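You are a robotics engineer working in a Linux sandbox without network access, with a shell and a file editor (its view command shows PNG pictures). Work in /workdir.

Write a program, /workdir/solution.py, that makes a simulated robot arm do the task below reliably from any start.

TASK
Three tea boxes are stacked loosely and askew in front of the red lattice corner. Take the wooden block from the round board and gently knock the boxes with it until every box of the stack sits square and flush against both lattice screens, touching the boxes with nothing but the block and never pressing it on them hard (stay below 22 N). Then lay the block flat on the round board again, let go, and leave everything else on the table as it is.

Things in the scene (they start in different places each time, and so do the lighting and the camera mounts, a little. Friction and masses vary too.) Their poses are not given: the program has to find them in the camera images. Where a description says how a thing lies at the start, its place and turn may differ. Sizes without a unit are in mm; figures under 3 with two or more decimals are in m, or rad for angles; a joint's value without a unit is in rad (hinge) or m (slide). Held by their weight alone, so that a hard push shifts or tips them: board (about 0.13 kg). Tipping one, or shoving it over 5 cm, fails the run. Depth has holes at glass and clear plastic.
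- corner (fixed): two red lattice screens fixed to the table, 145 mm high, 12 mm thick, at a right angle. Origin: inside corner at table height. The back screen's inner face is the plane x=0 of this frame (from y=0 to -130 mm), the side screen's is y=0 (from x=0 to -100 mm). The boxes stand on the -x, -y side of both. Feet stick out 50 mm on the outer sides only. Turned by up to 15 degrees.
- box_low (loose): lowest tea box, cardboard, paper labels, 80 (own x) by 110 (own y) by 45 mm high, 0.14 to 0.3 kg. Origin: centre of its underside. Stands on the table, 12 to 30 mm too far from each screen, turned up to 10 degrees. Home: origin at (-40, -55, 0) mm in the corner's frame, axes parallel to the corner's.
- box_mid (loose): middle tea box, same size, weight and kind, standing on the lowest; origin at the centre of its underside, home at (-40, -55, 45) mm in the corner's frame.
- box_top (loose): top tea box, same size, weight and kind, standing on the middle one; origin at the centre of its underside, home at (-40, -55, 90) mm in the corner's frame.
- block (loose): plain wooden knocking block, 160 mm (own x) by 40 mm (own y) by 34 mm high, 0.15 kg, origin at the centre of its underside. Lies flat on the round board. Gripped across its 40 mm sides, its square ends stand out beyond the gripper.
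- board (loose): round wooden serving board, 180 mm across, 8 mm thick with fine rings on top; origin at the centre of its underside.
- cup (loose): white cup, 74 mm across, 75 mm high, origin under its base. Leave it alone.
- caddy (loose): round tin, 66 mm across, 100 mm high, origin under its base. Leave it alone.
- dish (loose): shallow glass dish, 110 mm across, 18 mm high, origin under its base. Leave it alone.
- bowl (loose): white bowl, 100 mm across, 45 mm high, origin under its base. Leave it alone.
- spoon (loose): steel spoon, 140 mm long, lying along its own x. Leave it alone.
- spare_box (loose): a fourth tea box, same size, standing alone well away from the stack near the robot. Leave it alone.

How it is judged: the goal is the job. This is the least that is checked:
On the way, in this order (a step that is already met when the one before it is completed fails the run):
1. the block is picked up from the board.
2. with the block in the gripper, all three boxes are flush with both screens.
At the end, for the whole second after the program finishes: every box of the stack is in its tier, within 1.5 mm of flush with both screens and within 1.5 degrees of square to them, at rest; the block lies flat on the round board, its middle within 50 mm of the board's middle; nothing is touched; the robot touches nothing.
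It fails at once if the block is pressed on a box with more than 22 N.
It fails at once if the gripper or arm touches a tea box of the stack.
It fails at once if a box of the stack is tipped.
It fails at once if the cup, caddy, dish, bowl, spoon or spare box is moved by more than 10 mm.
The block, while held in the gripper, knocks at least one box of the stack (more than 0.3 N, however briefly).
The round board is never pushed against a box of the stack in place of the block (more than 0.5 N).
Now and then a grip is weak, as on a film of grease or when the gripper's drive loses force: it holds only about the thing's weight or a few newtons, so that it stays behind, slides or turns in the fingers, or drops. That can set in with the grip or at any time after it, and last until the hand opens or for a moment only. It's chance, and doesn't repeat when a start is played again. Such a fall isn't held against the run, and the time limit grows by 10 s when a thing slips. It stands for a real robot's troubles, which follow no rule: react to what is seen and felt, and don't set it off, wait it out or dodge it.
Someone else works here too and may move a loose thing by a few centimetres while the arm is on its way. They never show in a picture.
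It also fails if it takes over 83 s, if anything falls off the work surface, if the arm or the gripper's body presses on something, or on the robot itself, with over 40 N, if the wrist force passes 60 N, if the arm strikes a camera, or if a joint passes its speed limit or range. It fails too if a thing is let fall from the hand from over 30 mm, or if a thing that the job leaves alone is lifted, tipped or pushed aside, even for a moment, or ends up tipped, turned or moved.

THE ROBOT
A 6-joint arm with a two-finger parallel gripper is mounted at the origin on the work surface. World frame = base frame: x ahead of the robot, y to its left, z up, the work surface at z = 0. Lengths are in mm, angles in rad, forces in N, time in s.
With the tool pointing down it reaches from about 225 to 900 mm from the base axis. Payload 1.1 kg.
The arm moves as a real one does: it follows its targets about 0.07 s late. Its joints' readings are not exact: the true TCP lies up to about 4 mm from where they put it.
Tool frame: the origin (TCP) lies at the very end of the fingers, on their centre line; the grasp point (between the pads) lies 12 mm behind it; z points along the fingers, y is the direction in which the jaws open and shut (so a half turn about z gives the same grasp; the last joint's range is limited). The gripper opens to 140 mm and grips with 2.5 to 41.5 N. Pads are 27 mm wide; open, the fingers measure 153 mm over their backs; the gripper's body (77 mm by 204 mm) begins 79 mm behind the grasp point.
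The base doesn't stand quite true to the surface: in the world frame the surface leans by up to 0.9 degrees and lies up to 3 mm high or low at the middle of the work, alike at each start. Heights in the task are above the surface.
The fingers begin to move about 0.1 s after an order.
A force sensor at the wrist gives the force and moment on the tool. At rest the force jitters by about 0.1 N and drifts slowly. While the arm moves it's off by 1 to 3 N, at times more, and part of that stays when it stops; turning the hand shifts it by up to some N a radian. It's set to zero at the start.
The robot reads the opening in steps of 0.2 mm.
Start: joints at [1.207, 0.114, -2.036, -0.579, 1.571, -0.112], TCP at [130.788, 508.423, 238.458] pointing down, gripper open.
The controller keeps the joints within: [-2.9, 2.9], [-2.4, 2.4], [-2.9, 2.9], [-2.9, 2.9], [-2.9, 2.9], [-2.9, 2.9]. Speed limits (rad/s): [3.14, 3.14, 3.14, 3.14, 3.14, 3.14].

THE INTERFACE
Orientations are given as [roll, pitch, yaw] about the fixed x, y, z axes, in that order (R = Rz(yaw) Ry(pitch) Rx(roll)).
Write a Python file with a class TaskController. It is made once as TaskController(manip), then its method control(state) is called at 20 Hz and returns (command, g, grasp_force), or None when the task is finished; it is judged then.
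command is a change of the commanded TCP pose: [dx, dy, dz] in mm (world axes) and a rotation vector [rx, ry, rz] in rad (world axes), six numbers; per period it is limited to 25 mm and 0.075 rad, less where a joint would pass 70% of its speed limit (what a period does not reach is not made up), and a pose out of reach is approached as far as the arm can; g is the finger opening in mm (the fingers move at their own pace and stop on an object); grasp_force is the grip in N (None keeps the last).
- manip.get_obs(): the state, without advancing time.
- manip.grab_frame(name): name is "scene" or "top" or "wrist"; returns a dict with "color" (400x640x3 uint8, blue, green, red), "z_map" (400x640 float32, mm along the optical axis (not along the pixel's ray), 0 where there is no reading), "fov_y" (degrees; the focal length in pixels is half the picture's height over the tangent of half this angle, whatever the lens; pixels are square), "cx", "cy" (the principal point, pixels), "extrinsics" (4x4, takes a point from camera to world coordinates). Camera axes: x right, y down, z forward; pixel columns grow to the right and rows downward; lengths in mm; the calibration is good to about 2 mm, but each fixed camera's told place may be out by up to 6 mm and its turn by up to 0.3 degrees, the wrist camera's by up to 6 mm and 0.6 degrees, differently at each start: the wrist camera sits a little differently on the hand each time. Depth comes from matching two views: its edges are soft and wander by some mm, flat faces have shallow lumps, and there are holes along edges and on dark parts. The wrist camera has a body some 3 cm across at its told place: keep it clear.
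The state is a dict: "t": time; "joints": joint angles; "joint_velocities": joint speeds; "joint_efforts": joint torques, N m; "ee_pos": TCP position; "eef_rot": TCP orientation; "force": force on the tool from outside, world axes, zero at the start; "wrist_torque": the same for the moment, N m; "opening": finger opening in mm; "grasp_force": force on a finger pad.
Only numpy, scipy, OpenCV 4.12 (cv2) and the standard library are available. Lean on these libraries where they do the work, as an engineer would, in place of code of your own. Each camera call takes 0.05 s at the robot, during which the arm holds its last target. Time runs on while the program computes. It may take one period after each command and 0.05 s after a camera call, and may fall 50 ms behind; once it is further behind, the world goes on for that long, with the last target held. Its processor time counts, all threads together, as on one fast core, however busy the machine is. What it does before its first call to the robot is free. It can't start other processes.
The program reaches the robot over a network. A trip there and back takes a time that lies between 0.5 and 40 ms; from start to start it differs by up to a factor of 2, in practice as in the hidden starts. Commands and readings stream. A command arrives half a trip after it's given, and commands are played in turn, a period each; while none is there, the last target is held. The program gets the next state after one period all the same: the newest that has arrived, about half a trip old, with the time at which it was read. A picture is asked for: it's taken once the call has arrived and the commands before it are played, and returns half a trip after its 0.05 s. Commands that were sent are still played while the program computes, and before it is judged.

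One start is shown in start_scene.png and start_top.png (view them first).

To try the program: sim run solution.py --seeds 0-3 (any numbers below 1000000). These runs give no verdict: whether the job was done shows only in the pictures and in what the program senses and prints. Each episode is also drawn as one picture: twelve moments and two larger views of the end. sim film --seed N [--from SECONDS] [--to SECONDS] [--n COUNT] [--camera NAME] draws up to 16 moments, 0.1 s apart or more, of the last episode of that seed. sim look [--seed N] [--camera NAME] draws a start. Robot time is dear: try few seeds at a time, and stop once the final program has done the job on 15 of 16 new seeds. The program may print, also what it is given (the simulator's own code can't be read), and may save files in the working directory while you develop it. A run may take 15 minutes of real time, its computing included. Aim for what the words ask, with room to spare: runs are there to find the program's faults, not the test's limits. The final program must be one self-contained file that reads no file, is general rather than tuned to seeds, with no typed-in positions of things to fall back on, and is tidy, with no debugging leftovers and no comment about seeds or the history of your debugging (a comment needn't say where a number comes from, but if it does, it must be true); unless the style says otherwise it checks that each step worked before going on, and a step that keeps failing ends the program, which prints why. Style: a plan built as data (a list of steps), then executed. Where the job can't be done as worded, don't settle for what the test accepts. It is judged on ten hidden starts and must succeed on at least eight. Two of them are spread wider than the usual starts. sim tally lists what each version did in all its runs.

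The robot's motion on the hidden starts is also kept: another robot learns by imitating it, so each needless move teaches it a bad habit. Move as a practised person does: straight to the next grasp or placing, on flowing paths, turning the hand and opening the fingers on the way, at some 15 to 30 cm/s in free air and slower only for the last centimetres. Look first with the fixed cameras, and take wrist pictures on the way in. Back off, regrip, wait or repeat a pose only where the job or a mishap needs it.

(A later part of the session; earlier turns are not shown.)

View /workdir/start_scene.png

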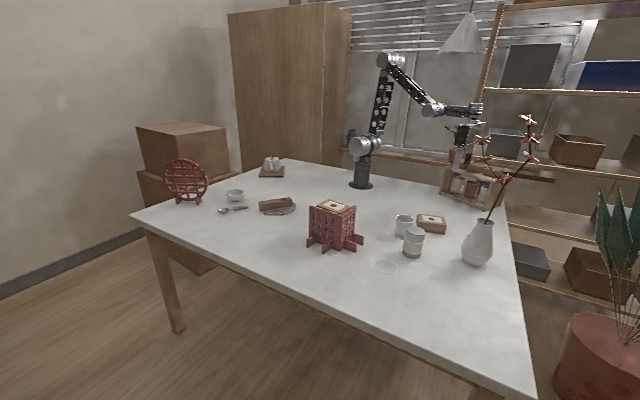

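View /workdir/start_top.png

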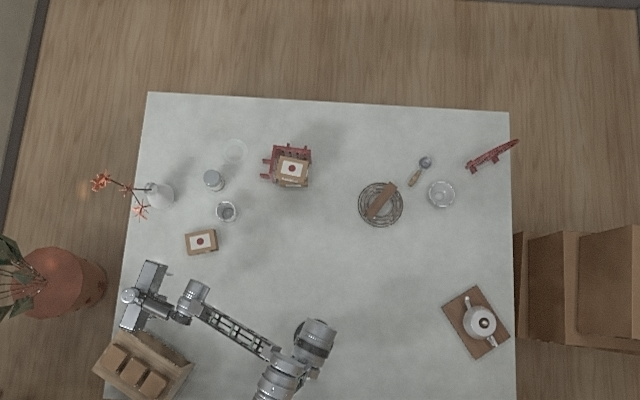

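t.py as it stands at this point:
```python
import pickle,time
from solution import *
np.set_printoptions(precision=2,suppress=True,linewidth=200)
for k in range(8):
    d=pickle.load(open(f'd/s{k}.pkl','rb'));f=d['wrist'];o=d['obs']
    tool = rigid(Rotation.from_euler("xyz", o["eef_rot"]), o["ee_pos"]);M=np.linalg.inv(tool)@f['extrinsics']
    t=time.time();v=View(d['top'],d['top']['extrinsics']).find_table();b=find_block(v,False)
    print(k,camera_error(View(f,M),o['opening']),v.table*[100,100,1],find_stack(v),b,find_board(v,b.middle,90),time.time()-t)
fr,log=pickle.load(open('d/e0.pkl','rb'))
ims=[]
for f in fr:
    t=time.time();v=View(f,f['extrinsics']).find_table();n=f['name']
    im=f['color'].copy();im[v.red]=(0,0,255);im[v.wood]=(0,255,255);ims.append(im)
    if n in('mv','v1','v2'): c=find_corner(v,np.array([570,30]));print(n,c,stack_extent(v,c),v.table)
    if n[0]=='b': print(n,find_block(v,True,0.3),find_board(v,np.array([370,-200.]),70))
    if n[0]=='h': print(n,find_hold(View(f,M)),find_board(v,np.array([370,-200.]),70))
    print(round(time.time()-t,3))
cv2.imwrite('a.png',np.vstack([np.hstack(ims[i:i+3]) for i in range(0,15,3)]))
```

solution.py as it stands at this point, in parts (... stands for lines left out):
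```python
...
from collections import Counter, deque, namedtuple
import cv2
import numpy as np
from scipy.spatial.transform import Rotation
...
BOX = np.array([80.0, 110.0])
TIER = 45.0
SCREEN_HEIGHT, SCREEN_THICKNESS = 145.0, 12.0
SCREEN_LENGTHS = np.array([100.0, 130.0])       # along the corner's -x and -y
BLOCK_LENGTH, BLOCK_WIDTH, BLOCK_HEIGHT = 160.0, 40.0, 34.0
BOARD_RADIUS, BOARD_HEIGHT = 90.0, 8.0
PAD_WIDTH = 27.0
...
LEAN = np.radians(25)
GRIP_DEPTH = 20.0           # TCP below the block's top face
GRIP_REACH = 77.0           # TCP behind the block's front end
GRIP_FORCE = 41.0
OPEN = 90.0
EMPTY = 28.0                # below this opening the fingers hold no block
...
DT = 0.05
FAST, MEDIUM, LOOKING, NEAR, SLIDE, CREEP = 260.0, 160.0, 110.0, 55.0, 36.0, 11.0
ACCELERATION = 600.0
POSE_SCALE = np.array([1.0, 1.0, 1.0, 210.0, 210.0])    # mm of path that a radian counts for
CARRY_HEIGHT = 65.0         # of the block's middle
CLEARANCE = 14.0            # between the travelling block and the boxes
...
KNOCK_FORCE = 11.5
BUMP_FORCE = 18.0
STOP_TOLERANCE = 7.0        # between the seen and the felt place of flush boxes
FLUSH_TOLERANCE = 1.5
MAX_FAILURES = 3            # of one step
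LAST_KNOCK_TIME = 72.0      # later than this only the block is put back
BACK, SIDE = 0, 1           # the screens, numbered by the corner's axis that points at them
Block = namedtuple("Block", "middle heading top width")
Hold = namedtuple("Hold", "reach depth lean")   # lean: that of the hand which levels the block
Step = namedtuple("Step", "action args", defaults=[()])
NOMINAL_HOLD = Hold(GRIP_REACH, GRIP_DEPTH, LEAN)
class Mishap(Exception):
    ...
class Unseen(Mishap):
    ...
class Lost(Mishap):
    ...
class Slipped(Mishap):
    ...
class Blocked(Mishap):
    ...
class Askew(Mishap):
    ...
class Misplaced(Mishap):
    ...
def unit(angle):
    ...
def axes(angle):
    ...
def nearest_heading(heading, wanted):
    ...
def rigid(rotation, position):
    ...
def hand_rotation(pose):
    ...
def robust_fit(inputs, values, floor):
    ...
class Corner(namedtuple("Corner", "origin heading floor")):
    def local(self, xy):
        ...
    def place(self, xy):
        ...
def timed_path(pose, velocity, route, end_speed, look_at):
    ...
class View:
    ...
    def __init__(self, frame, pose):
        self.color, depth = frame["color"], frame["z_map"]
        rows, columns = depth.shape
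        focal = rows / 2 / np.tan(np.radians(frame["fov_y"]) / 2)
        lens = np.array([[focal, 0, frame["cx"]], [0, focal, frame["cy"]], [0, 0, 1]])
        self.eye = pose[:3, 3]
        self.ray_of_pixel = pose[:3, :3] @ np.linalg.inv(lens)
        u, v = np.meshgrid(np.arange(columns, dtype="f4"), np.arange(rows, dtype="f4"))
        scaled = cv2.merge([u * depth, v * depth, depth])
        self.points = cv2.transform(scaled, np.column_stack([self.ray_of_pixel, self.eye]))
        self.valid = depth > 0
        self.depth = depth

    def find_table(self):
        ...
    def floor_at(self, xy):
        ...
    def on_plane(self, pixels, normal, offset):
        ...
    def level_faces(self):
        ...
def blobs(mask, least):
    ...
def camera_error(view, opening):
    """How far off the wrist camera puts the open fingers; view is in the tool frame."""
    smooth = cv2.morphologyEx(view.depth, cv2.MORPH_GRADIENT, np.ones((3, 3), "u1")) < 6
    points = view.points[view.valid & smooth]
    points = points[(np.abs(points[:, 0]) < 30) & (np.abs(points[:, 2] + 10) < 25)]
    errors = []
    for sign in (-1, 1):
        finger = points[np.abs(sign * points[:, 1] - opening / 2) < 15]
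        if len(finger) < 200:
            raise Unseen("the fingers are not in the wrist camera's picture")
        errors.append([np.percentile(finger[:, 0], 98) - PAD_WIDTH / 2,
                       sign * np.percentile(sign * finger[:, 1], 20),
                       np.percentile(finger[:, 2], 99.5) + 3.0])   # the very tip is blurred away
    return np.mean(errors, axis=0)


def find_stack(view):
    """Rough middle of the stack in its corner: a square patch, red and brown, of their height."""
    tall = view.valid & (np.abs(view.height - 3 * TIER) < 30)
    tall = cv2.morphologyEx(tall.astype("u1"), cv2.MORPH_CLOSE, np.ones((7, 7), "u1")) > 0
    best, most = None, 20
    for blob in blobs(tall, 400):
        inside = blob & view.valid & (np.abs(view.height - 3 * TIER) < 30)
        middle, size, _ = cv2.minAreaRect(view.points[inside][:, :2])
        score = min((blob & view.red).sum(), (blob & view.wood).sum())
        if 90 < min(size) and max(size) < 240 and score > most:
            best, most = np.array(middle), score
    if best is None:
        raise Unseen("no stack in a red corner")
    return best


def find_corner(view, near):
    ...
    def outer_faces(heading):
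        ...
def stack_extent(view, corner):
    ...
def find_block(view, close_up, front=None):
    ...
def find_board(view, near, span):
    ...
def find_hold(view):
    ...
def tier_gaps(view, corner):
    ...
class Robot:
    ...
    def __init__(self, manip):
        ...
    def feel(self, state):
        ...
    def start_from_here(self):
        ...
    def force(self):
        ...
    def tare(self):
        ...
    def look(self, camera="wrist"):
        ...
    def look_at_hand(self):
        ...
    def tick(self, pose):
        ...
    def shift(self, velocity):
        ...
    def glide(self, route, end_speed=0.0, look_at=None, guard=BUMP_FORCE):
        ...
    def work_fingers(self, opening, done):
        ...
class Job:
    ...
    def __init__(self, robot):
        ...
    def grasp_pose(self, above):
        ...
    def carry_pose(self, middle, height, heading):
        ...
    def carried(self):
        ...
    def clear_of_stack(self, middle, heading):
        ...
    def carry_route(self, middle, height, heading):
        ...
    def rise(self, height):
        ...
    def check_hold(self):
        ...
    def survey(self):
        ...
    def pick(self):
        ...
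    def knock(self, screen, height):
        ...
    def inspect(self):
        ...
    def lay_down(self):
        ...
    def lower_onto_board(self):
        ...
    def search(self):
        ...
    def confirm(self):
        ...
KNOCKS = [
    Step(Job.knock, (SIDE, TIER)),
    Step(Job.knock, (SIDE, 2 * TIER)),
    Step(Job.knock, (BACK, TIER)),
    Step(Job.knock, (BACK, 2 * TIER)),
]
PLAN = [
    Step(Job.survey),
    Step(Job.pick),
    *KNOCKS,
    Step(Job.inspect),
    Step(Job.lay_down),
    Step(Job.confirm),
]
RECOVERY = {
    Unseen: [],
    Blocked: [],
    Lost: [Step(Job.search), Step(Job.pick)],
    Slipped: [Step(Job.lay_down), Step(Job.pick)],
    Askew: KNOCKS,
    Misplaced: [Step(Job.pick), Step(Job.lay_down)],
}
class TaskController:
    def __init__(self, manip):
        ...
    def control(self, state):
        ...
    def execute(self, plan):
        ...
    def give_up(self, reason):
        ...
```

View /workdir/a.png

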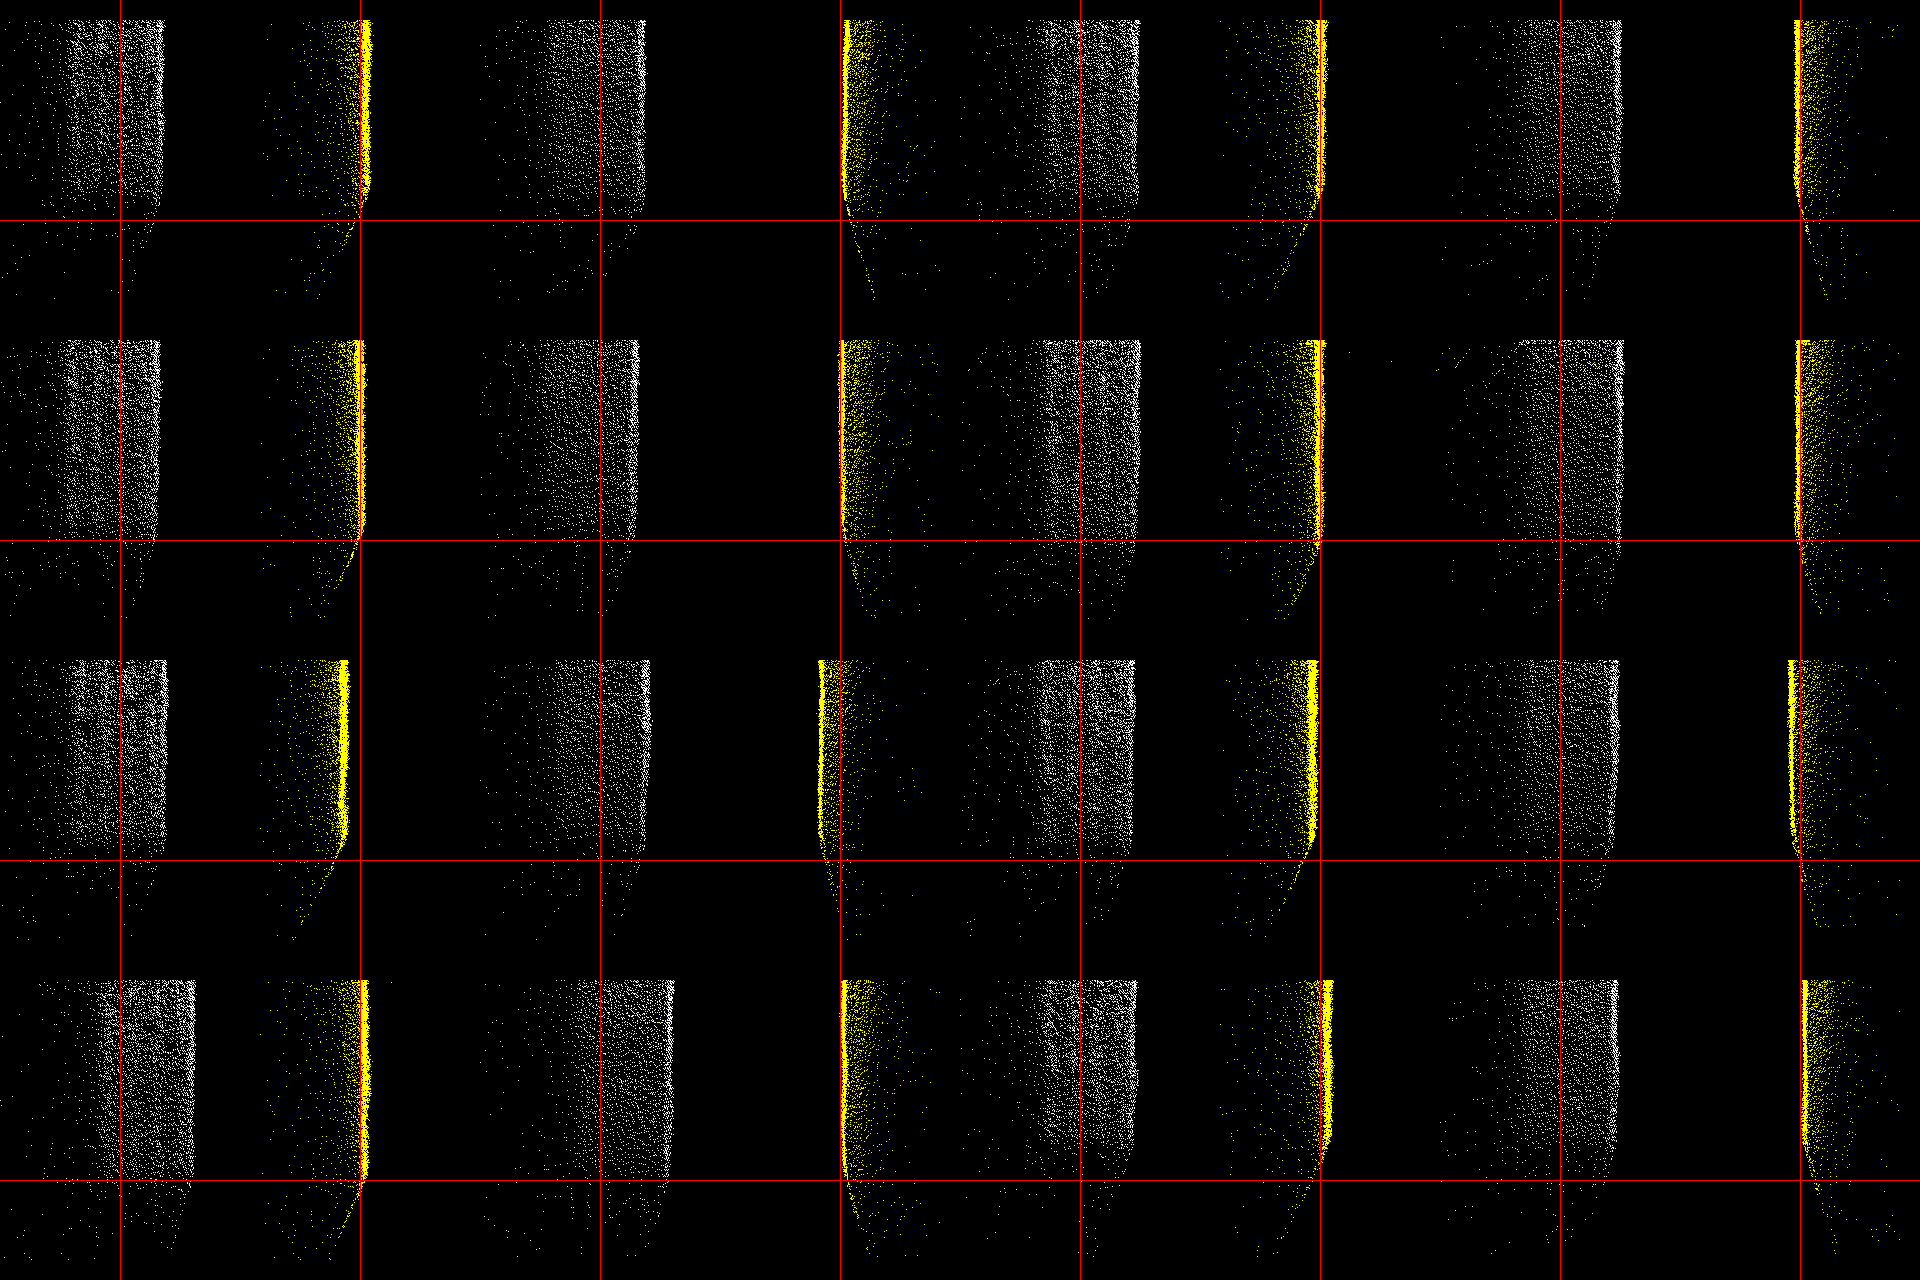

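```bash
cd /workdir; sed -i 's/frame\["color"\], frame\["z_map"\]/frame["color"], frame["z_map"].astype("f4")/' solution.py; OMP_NUM_THREADS=1 python3 t.py
```

View /workdir/a.png

```text
Traceback (most recent call last):
  File "/workdir/t.py", line 7, in <module>
    t=time.time();v=View(d['top'],d['top']['extrinsics']).find_table();b=find_block(v,False)
                                                                         ~~~~~~~~~~^^^^^^^^^
  File "/workdir/solution.py", line 328, in find_block
    middle, size, angle = cv2.minAreaRect(points[:, :2])
                          ~~~~~~~~~~~~~~~^^^^^^^^^^^^^^^
cv2.error: OpenCV(4.12.0) /io/opencv/modules/imgproc/src/convhull.cpp:143: error: (-215:Assertion failed) total >= 0 && (depth == CV_32F || depth == CV_32S) in function 'convexHull'
```

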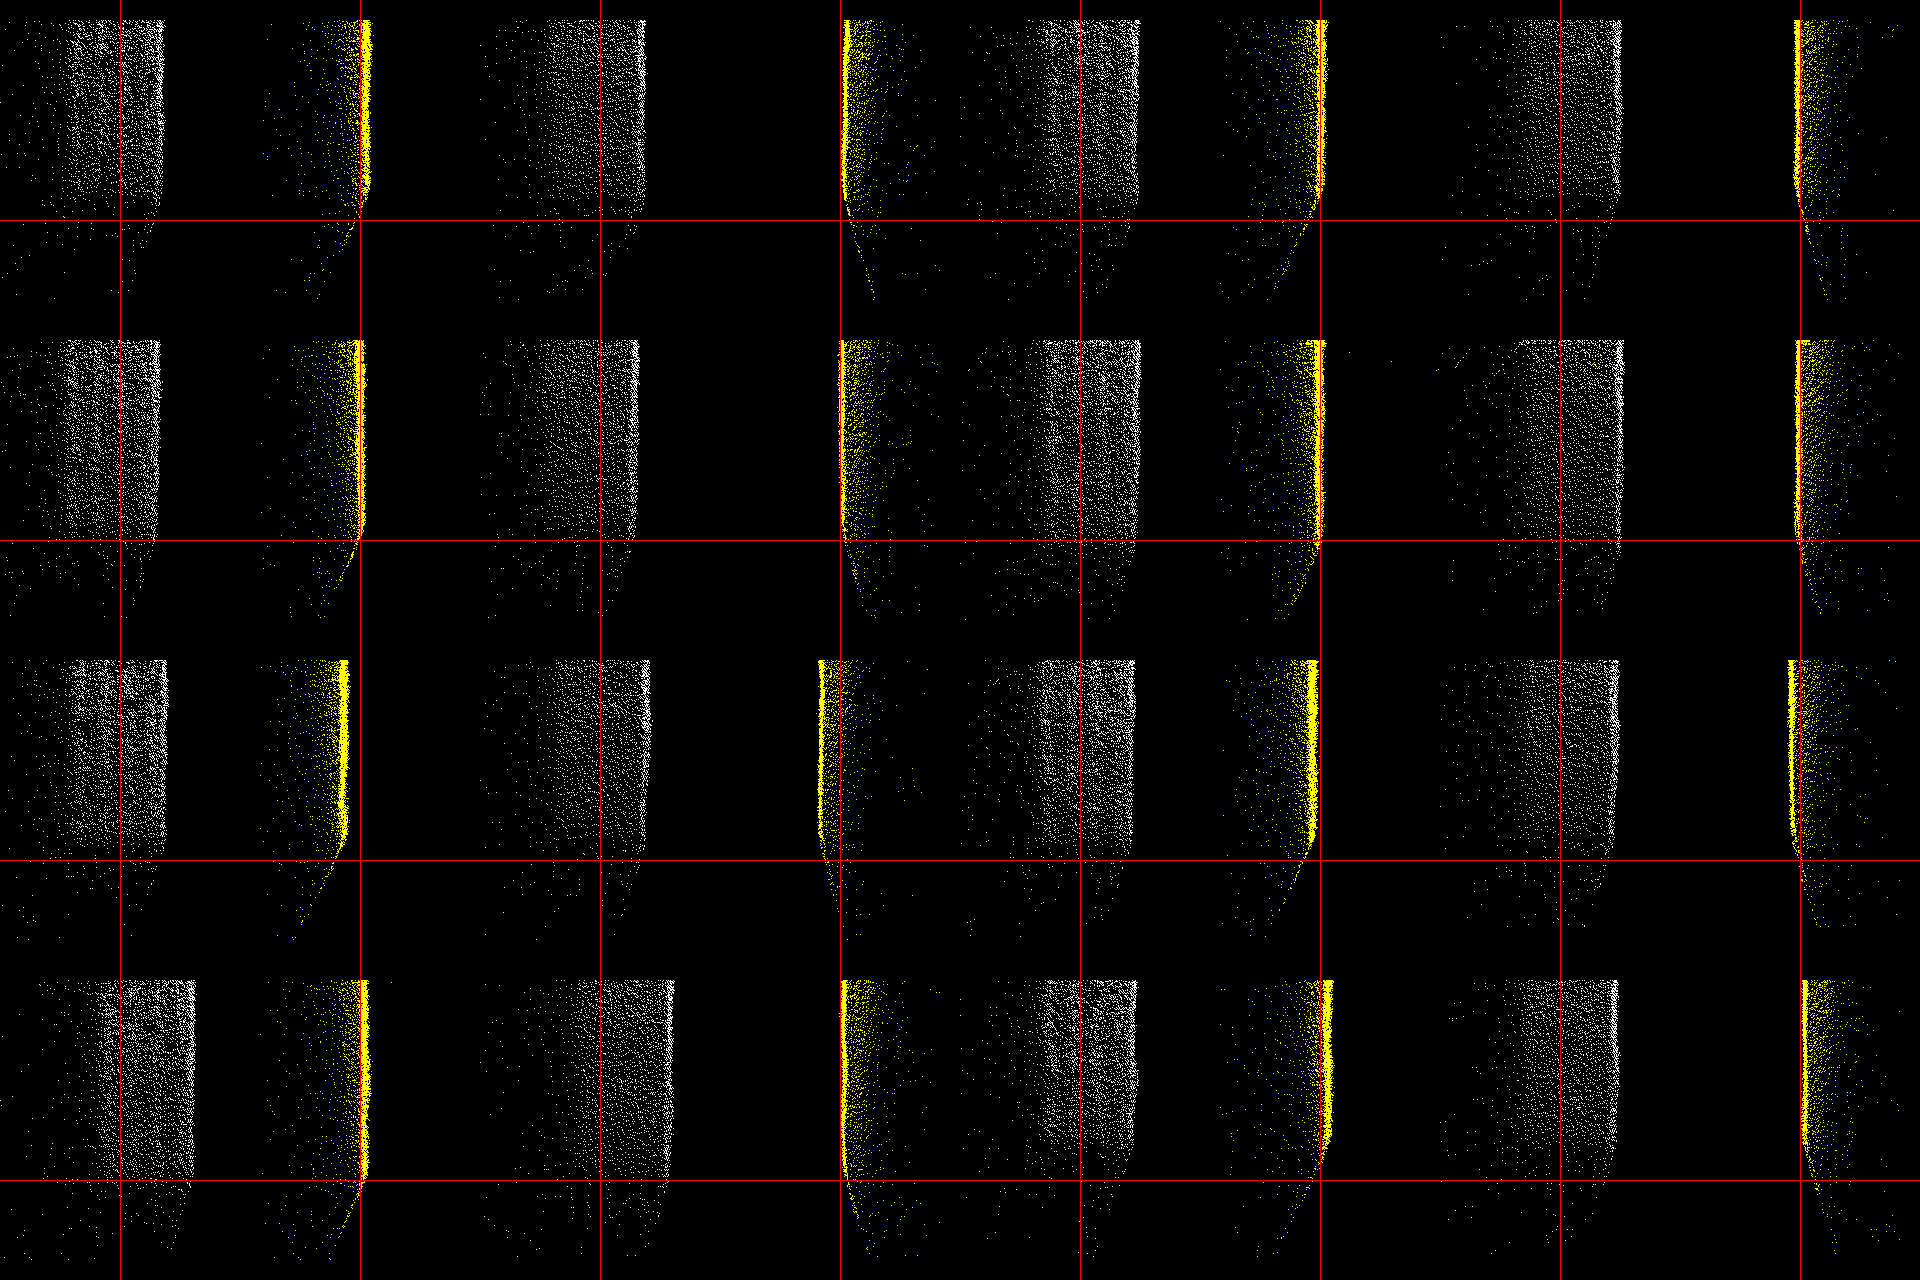

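```bash
cd /workdir; sed -i 's/frame\["z_map"\].astype("f4")/frame["z_map"]/' solution.py; python3 - <<'E'
import pickle
from solution import *
d=pickle.load(open('d/s0.pkl','rb'));v=View(d['top'],d['top']['extrinsics']).find_table()
print(v.points.dtype,v.points.shape,v.height.shape,v.height.dtype,v.table,d['top']['z_map'].dtype)
m=v.valid&v.wood&(v.height>22)&(v.height<60)
for b in blobs(m,200): print(b.shape,b.sum(),v.points[b].shape)
print(cv2.minAreaRect(v.points[b][:,:2].copy()))
E
```

```text
float32 (400, 640, 3) (400, 640) float32 [-0.01069429 -0.00931548  4.1939558 ] float32
(400, 640) 467 (467, 3)
(400, 640) 564 (564, 3)
(400, 640) 350 (350, 3)
(400, 640) 150 (150, 3)
(400, 640) 298 (298, 3)
((-63.951393127441406, 540.2301635742188), (245.01449584960938, 33.92615509033203), 61.8647346496582)
```

```bash
cd /workdir; sed -i 's/cv2.minAreaRect(points\[:, :2\])/cv2.minAreaRect(points[:, :2].copy())/; s/cv2.minAreaRect(view.points\[inside\]\[:, :2\])/cv2.minAreaRect(view.points[inside][:, :2].copy())/' solution.py; OMP_NUM_THREADS=1 python3 t.py; wc -l solution.py
```

```text
0 [-2.7   1.42 -3.15] [-1.07 -0.93  4.19] [674.18 -29.09] Block(middle=array([ 405.5 , -225.18]), heading=np.float64(0.06486760919527956), top=np.float32(40.03257), width=np.float64(46.33954658404572)) [ 417.5  -213.18] 0.04933786392211914
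1 [ 1.25 -0.12 -4.21] [-0.99 -1.39 -0.42] [665.61  51.33] Block(middle=array([ 356.51, -257.98]), heading=np.float64(-0.4116843576357354), top=np.float32(37.66327), width=np.float64(39.326653751881615)) [ 366.51 -271.98] 0.032491207122802734
2 [-4.07  0.43  0.97] [-0.78 -1.05  7.13] [643.91 142.5 ] Block(middle=array([ 499.9 , -338.76]), heading=np.float64(0.0010150797790360322), top=np.float32(44.65068), width=np.float64(48.37477570055108)) [ 501.9  -336.76] 0.025444746017456055
3 [ 1.66 -0.25  2.72] [-1.16 -1.1   3.85] [617.41  54.94] Block(middle=array([ 411.48, -349.31]), heading=np.float64(-0.34495366335967503), top=np.float32(41.198624), width=np.float64(44.854186711002626)) [ 407.48 -363.31] 0.02276158332824707
4 [-1.67 -4.32 -2.64] [-1.29 -0.47 -2.04] [580.9   38.44] Block(middle=array([ 372.86, -216.15]), heading=np.float64(0.30570233073840547), top=np.float32(32.79699), width=np.float64(50.461988464323056)) [ 366.86 -204.15] 0.02628159523010254
5 [ 0.28 -1.87 -1.95] [-0.54 -1.13 13.06] [642.05 117.67] Block(middle=array([ 478.08, -248.01]), heading=np.float64(-0.059044411895929017), top=np.float32(51.30915), width=np.float64(41.07428795559525)) [ 484.08 -236.01] 0.026631832122802734
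6 [4.63 1.15 1.19] [-1.21 -0.97 10.3 ] [632.2    4.47] Block(middle=array([ 445.62, -246.15]), heading=np.float64(-0.9837182437163872), top=np.float32(47.567226), width=np.float64(39.73767763189083)) [ 449.62 -240.15] 0.0229184627532959
7 [ 0.67  1.72 -6.38] [-0.96 -1.5   8.13] [667.02 -31.57] Block(middle=array([ 420.65, -381.51]), heading=np.float64(-0.08761933144415224), top=np.float32(48.356262), width=np.float64(43.03861035469412)) [ 418.65 -369.51] 0.02406787872314453
mv Corner(origin=array([610.02, 110.77]), heading=np.float64(0.22713819035189803), floor=0.9719881801908432) [105.39 152.81] [-0.01 -0.01  8.04]
0.028
v1 Corner(origin=array([611.22, 103.79]), heading=np.float64(0.234207493165143), floor=1.1688932834318875) [106.1  141.97] [-0.01 -0.01  7.91]
0.014
v2 Corner(origin=array([611.62, 103.71]), heading=np.float64(0.2370854548172829), floor=0.7550674733796638) [105.59 140.51] [-0.01 -0.01  7.55]
0.013
bm Block(middle=array([ 375.77, -216.59]), heading=np.float64(0.2984427866334449), top=np.float32(48.344345), width=np.float64(37.906540065181844)) [ 370. -214.]
0.021
b1 Block(middle=array([ 375.98, -219.73]), heading=np.float64(0.34567364896037756), top=np.float32(48.200775), width=np.float64(38.36151562545634)) [ 370. -214.]
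0.017
b2 Block(middle=array([ 377.09, -219.27]), heading=np.float64(0.3535464524853562), top=np.float32(47.572388), width=np.float64(38.62302216954224)) [ 370. -214.]
0.021
b3 Block(middle=array([ 374.2 , -220.29]), heading=np.float64(0.3375324986660597), top=np.float32(46.994366), width=np.float64(39.162565262722595)) [ 370. -214.]
0.024
b4 Block(middle=array([ 371.59, -209.11]), heading=np.float64(0.3177465766368297), top=np.float32(46.88523), width=np.float64(40.96887774311901)) [ 370. -214.]
0.021
h1 Hold(reach=np.float64(80.84930424540703), depth=np.float64(24.375422393182554), lean=np.float64(0.45198398156572905)) [ 370. -214.]
0.021
0.006
h2 Hold(reach=np.float64(81.02607058437951), depth=np.float64(24.37863572050802), lean=np.float64(0.451238316856039)) [ 374. -206.]
0.02
h3 Hold(reach=np.float64(80.95151614286343), depth=np.float64(24.35986793718392), lean=np.float64(0.4509863227326523)) None
0.02
h4 Hold(reach=np.float64(87.06632222546557), depth=np.float64(24.411260251507574), lean=np.float64(0.4467965624046776)) None
0.023
h5 Hold(reach=np.float64(81.05793756181764), depth=np.float64(24.363951458287463), lean=np.float64(0.451705712586817)) None
0.024
h6 Hold(reach=np.float64(80.88875630755015), depth=np.float64(24.352620497655842), lean=np.float64(0.4511678086924346)) [ 374. -212.]
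0.021
793 solution.py
```

```bash
cd /workdir; sed -i 's/99.5) + 3.0\])/99.5) + 4.0])/' solution.py; cat > devtail.py <<'E'

import pickle, os
np.set_printoptions(precision=2,suppress=True,linewidth=200,legacy='1.25')
_T=TaskController
AUDIT=True
class M:
    def __init__(s,m): s.m=m;s.fr=[];s.tag='init'
    def get_obs(s): return s.m.get_obs()
    def grab_frame(s,n):
        f=s.m.grab_frame(n);g=dict(f);g.update(name=n,tag=s.tag,st=s.m.get_obs());s.fr.append(g);return f
def _wrap(name):
    fn=getattr(Job,name)
    def w(job,*a):
        r=job.robot;r.manip.tag=name;t0=r.state['t'];r.peak=0
        try: yield from fn(job,*a) or ()
        finally:
            x={'survey':lambda:(job.corner,job.extent,job.block,job.board),'pick':lambda:(job.block,job.hold),'knock':lambda:(job.felt,job.hold,'peak',r.peak),'confirm':lambda:(job.block,job.board),'lay_down':lambda:(job.board,r.peak)}.get(name,lambda:'')()
            import re
            print(' [%s%s %.1f-%.1f]'%(name,a,t0,r.state['t']),re.sub(r'(\.\d\d\d)\d+',r'\1',str(x)).replace('array',''))
    w.__name__=name;return fn,w
_map=dict(_wrap(n) for n in('survey','pick','knock','inspect','lay_down','confirm','search'))
for L in [PLAN,KNOCKS]+[v for v in RECOVERY.values() if v is not KNOCKS]:
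    L[:]=[Step(_map[s.action],s.args) for s in L]
class TaskController(_T):
    def __init__(s,m):
        s.m=M(m);s.log=[];super().__init__(s.m);s.commands=s.all(s.commands)
    def control(s,st):
        r=s.robot;r.peak=max(getattr(r,'peak',0),round(float(np.linalg.norm(r.force)),1))
        s.log.append((dict(st),r.pose.copy(),s.m.tag));return super().control(st)
    def all(s,g):
        r=s.robot
        try:
            yield from g
            c=s.job.corner
            if AUDIT and not r.holding:
                s.m.tag='audit'
                for xy,z,h in(((-45,-215),130,np.pi/2),((-170,-170),215,.8),((-90,-55),215,0),((-185,-45),130,0)):
                    p=np.r_[c.place(np.array(xy)),z,c.heading+h,LEAN]
                    yield from r.glide([(np.r_[r.pose[:2],200,r.pose[3:]],FAST),(np.r_[p[:2],max(z,200),p[3:]],FAST),(p,FAST)])
                    for i in range(6): yield from r.tick(r.pose)
                    r.look()
        finally:
            key='%08x'%(hash(tuple(s.m.fr[1]['extrinsics'][:3,3]))&0xffffffff);print('key',key)
            pickle.dump(dict(fr=s.m.fr,log=s.log,level=r.level,mount=r.mount,corr=r.correction,corner=s.job.corner and tuple(s.job.corner),felt=s.job.felt),open('/workdir/d/r%s.pkl'%key,'wb'))
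E
cat solution.py devtail.py > dev.py; sim run dev.py --seeds 0-1
```

```text
seed 0: ran (29.45 s, 0.06 s of it while the program computed)
  peaks (forces smoothed over 0.04 s; joint_speed as a share of its limit): {'wrist_N': 16.78, 'joint_speed': 0.43}
  printed:
     [survey() 0.1-3.1] (Corner(origin=([718.55,  26.6 ]), heading=-0.233, floor=7.627), ([107.74, 141.85]), Block(middle=([ 404.19, -222.82]), heading=0.090, top=43.048, width=45.764), ([ 418.19, -212.82]))
     [pick() 3.1-6.3] (Block(middle=([ 399.79, -223.56]), heading=0.111, top=48.884, width=38.539), Hold(reach=76.790, depth=19.628, lean=0.434))
     [knock(1, 45.0) 6.3-9.9] ({}, Hold(reach=76.878, depth=19.601, lean=0.434), 'peak', 11.8)
    knock at 9.9 s: the boxes stopped 10 mm short of the screen
     [knock(1, 45.0) 9.9-12.0] ({}, Hold(reach=76.927, depth=19.610, lean=0.434), 'peak', 12.6)
    knock at 12.0 s: the boxes stopped 10 mm short of the screen
     [knock(1, 45.0) 12.0-14.0] ({}, Hold(reach=76.951, depth=19.606, lean=0.434), 'peak', 12.5)
    knock at 14.0 s: the boxes stopped 10 mm short of the screen
     [knock(1, 45.0) 14.0-16.0] ({}, Hold(reach=76.987, depth=19.622, lean=0.435), 'peak', 12.4)
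    knock at 16.0 s: the boxes stopped 10 mm short of the screen
    Stopping, because knock keeps failing: the boxes stopped 10 mm short of the screen.
    key 6459982c
seed 1: ran (33.84 s)
  peaks (forces smoothed over 0.04 s; joint_speed as a share of its limit): {'wrist_N': 13.18, 'joint_speed': 0.47}
  printed:
     [survey() 0.1-2.6] (Corner(origin=([613.42,  99.91]), heading=0.235, floor=7.938), ([104.22, 139.59]), Block(middle=([ 372.92, -216.01]), heading=0.296, top=34.577, width=47.054), ([ 366.92, -204.01]))
     [pick() 2.6-6.0] (Block(middle=([ 377.48, -223.81]), heading=0.346, top=50.125, width=38.358), Hold(reach=76.333, depth=19.419, lean=0.437))
     [knock(1, 45.0) 6.0-10.5] ({1: -3.243}, Hold(reach=76.655, depth=19.344, lean=0.436), 'peak', 11.3)
     [knock(1, 90.0) 10.5-13.6] ({1: -3.122}, Hold(reach=76.369, depth=19.369, lean=0.437), 'peak', 11.7)
     [knock(0, 45.0) 13.6-17.6] ({1: -3.122, 0: -0.984}, Hold(reach=76.463, depth=19.432, lean=0.437), 'peak', 12.2)
     [knock(0, 90.0) 17.6-20.1] ({1: -3.122, 0: -1.217}, Hold(reach=76.287, depth=19.370, lean=0.437), 'peak', 12.4)
     [inspect() 20.1-20.4] 
     [lay_down() 20.4-23.9] (([ 374.92, -216.01]), 16.6)
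     [confirm() 23.9-23.9] (Block(middle=([ 378.59, -215.67]), heading=0.236, top=50.533, width=38.097), ([ 372.92, -216.01]))
    Done: the stack is flush and the block is back on the board.
    key a0d0a59f
seed 0 drawn, picture: /workdir/pics/film_11_0.png
seed 1 drawn, picture: /workdir/pics/film_11_1.png
2 run
```

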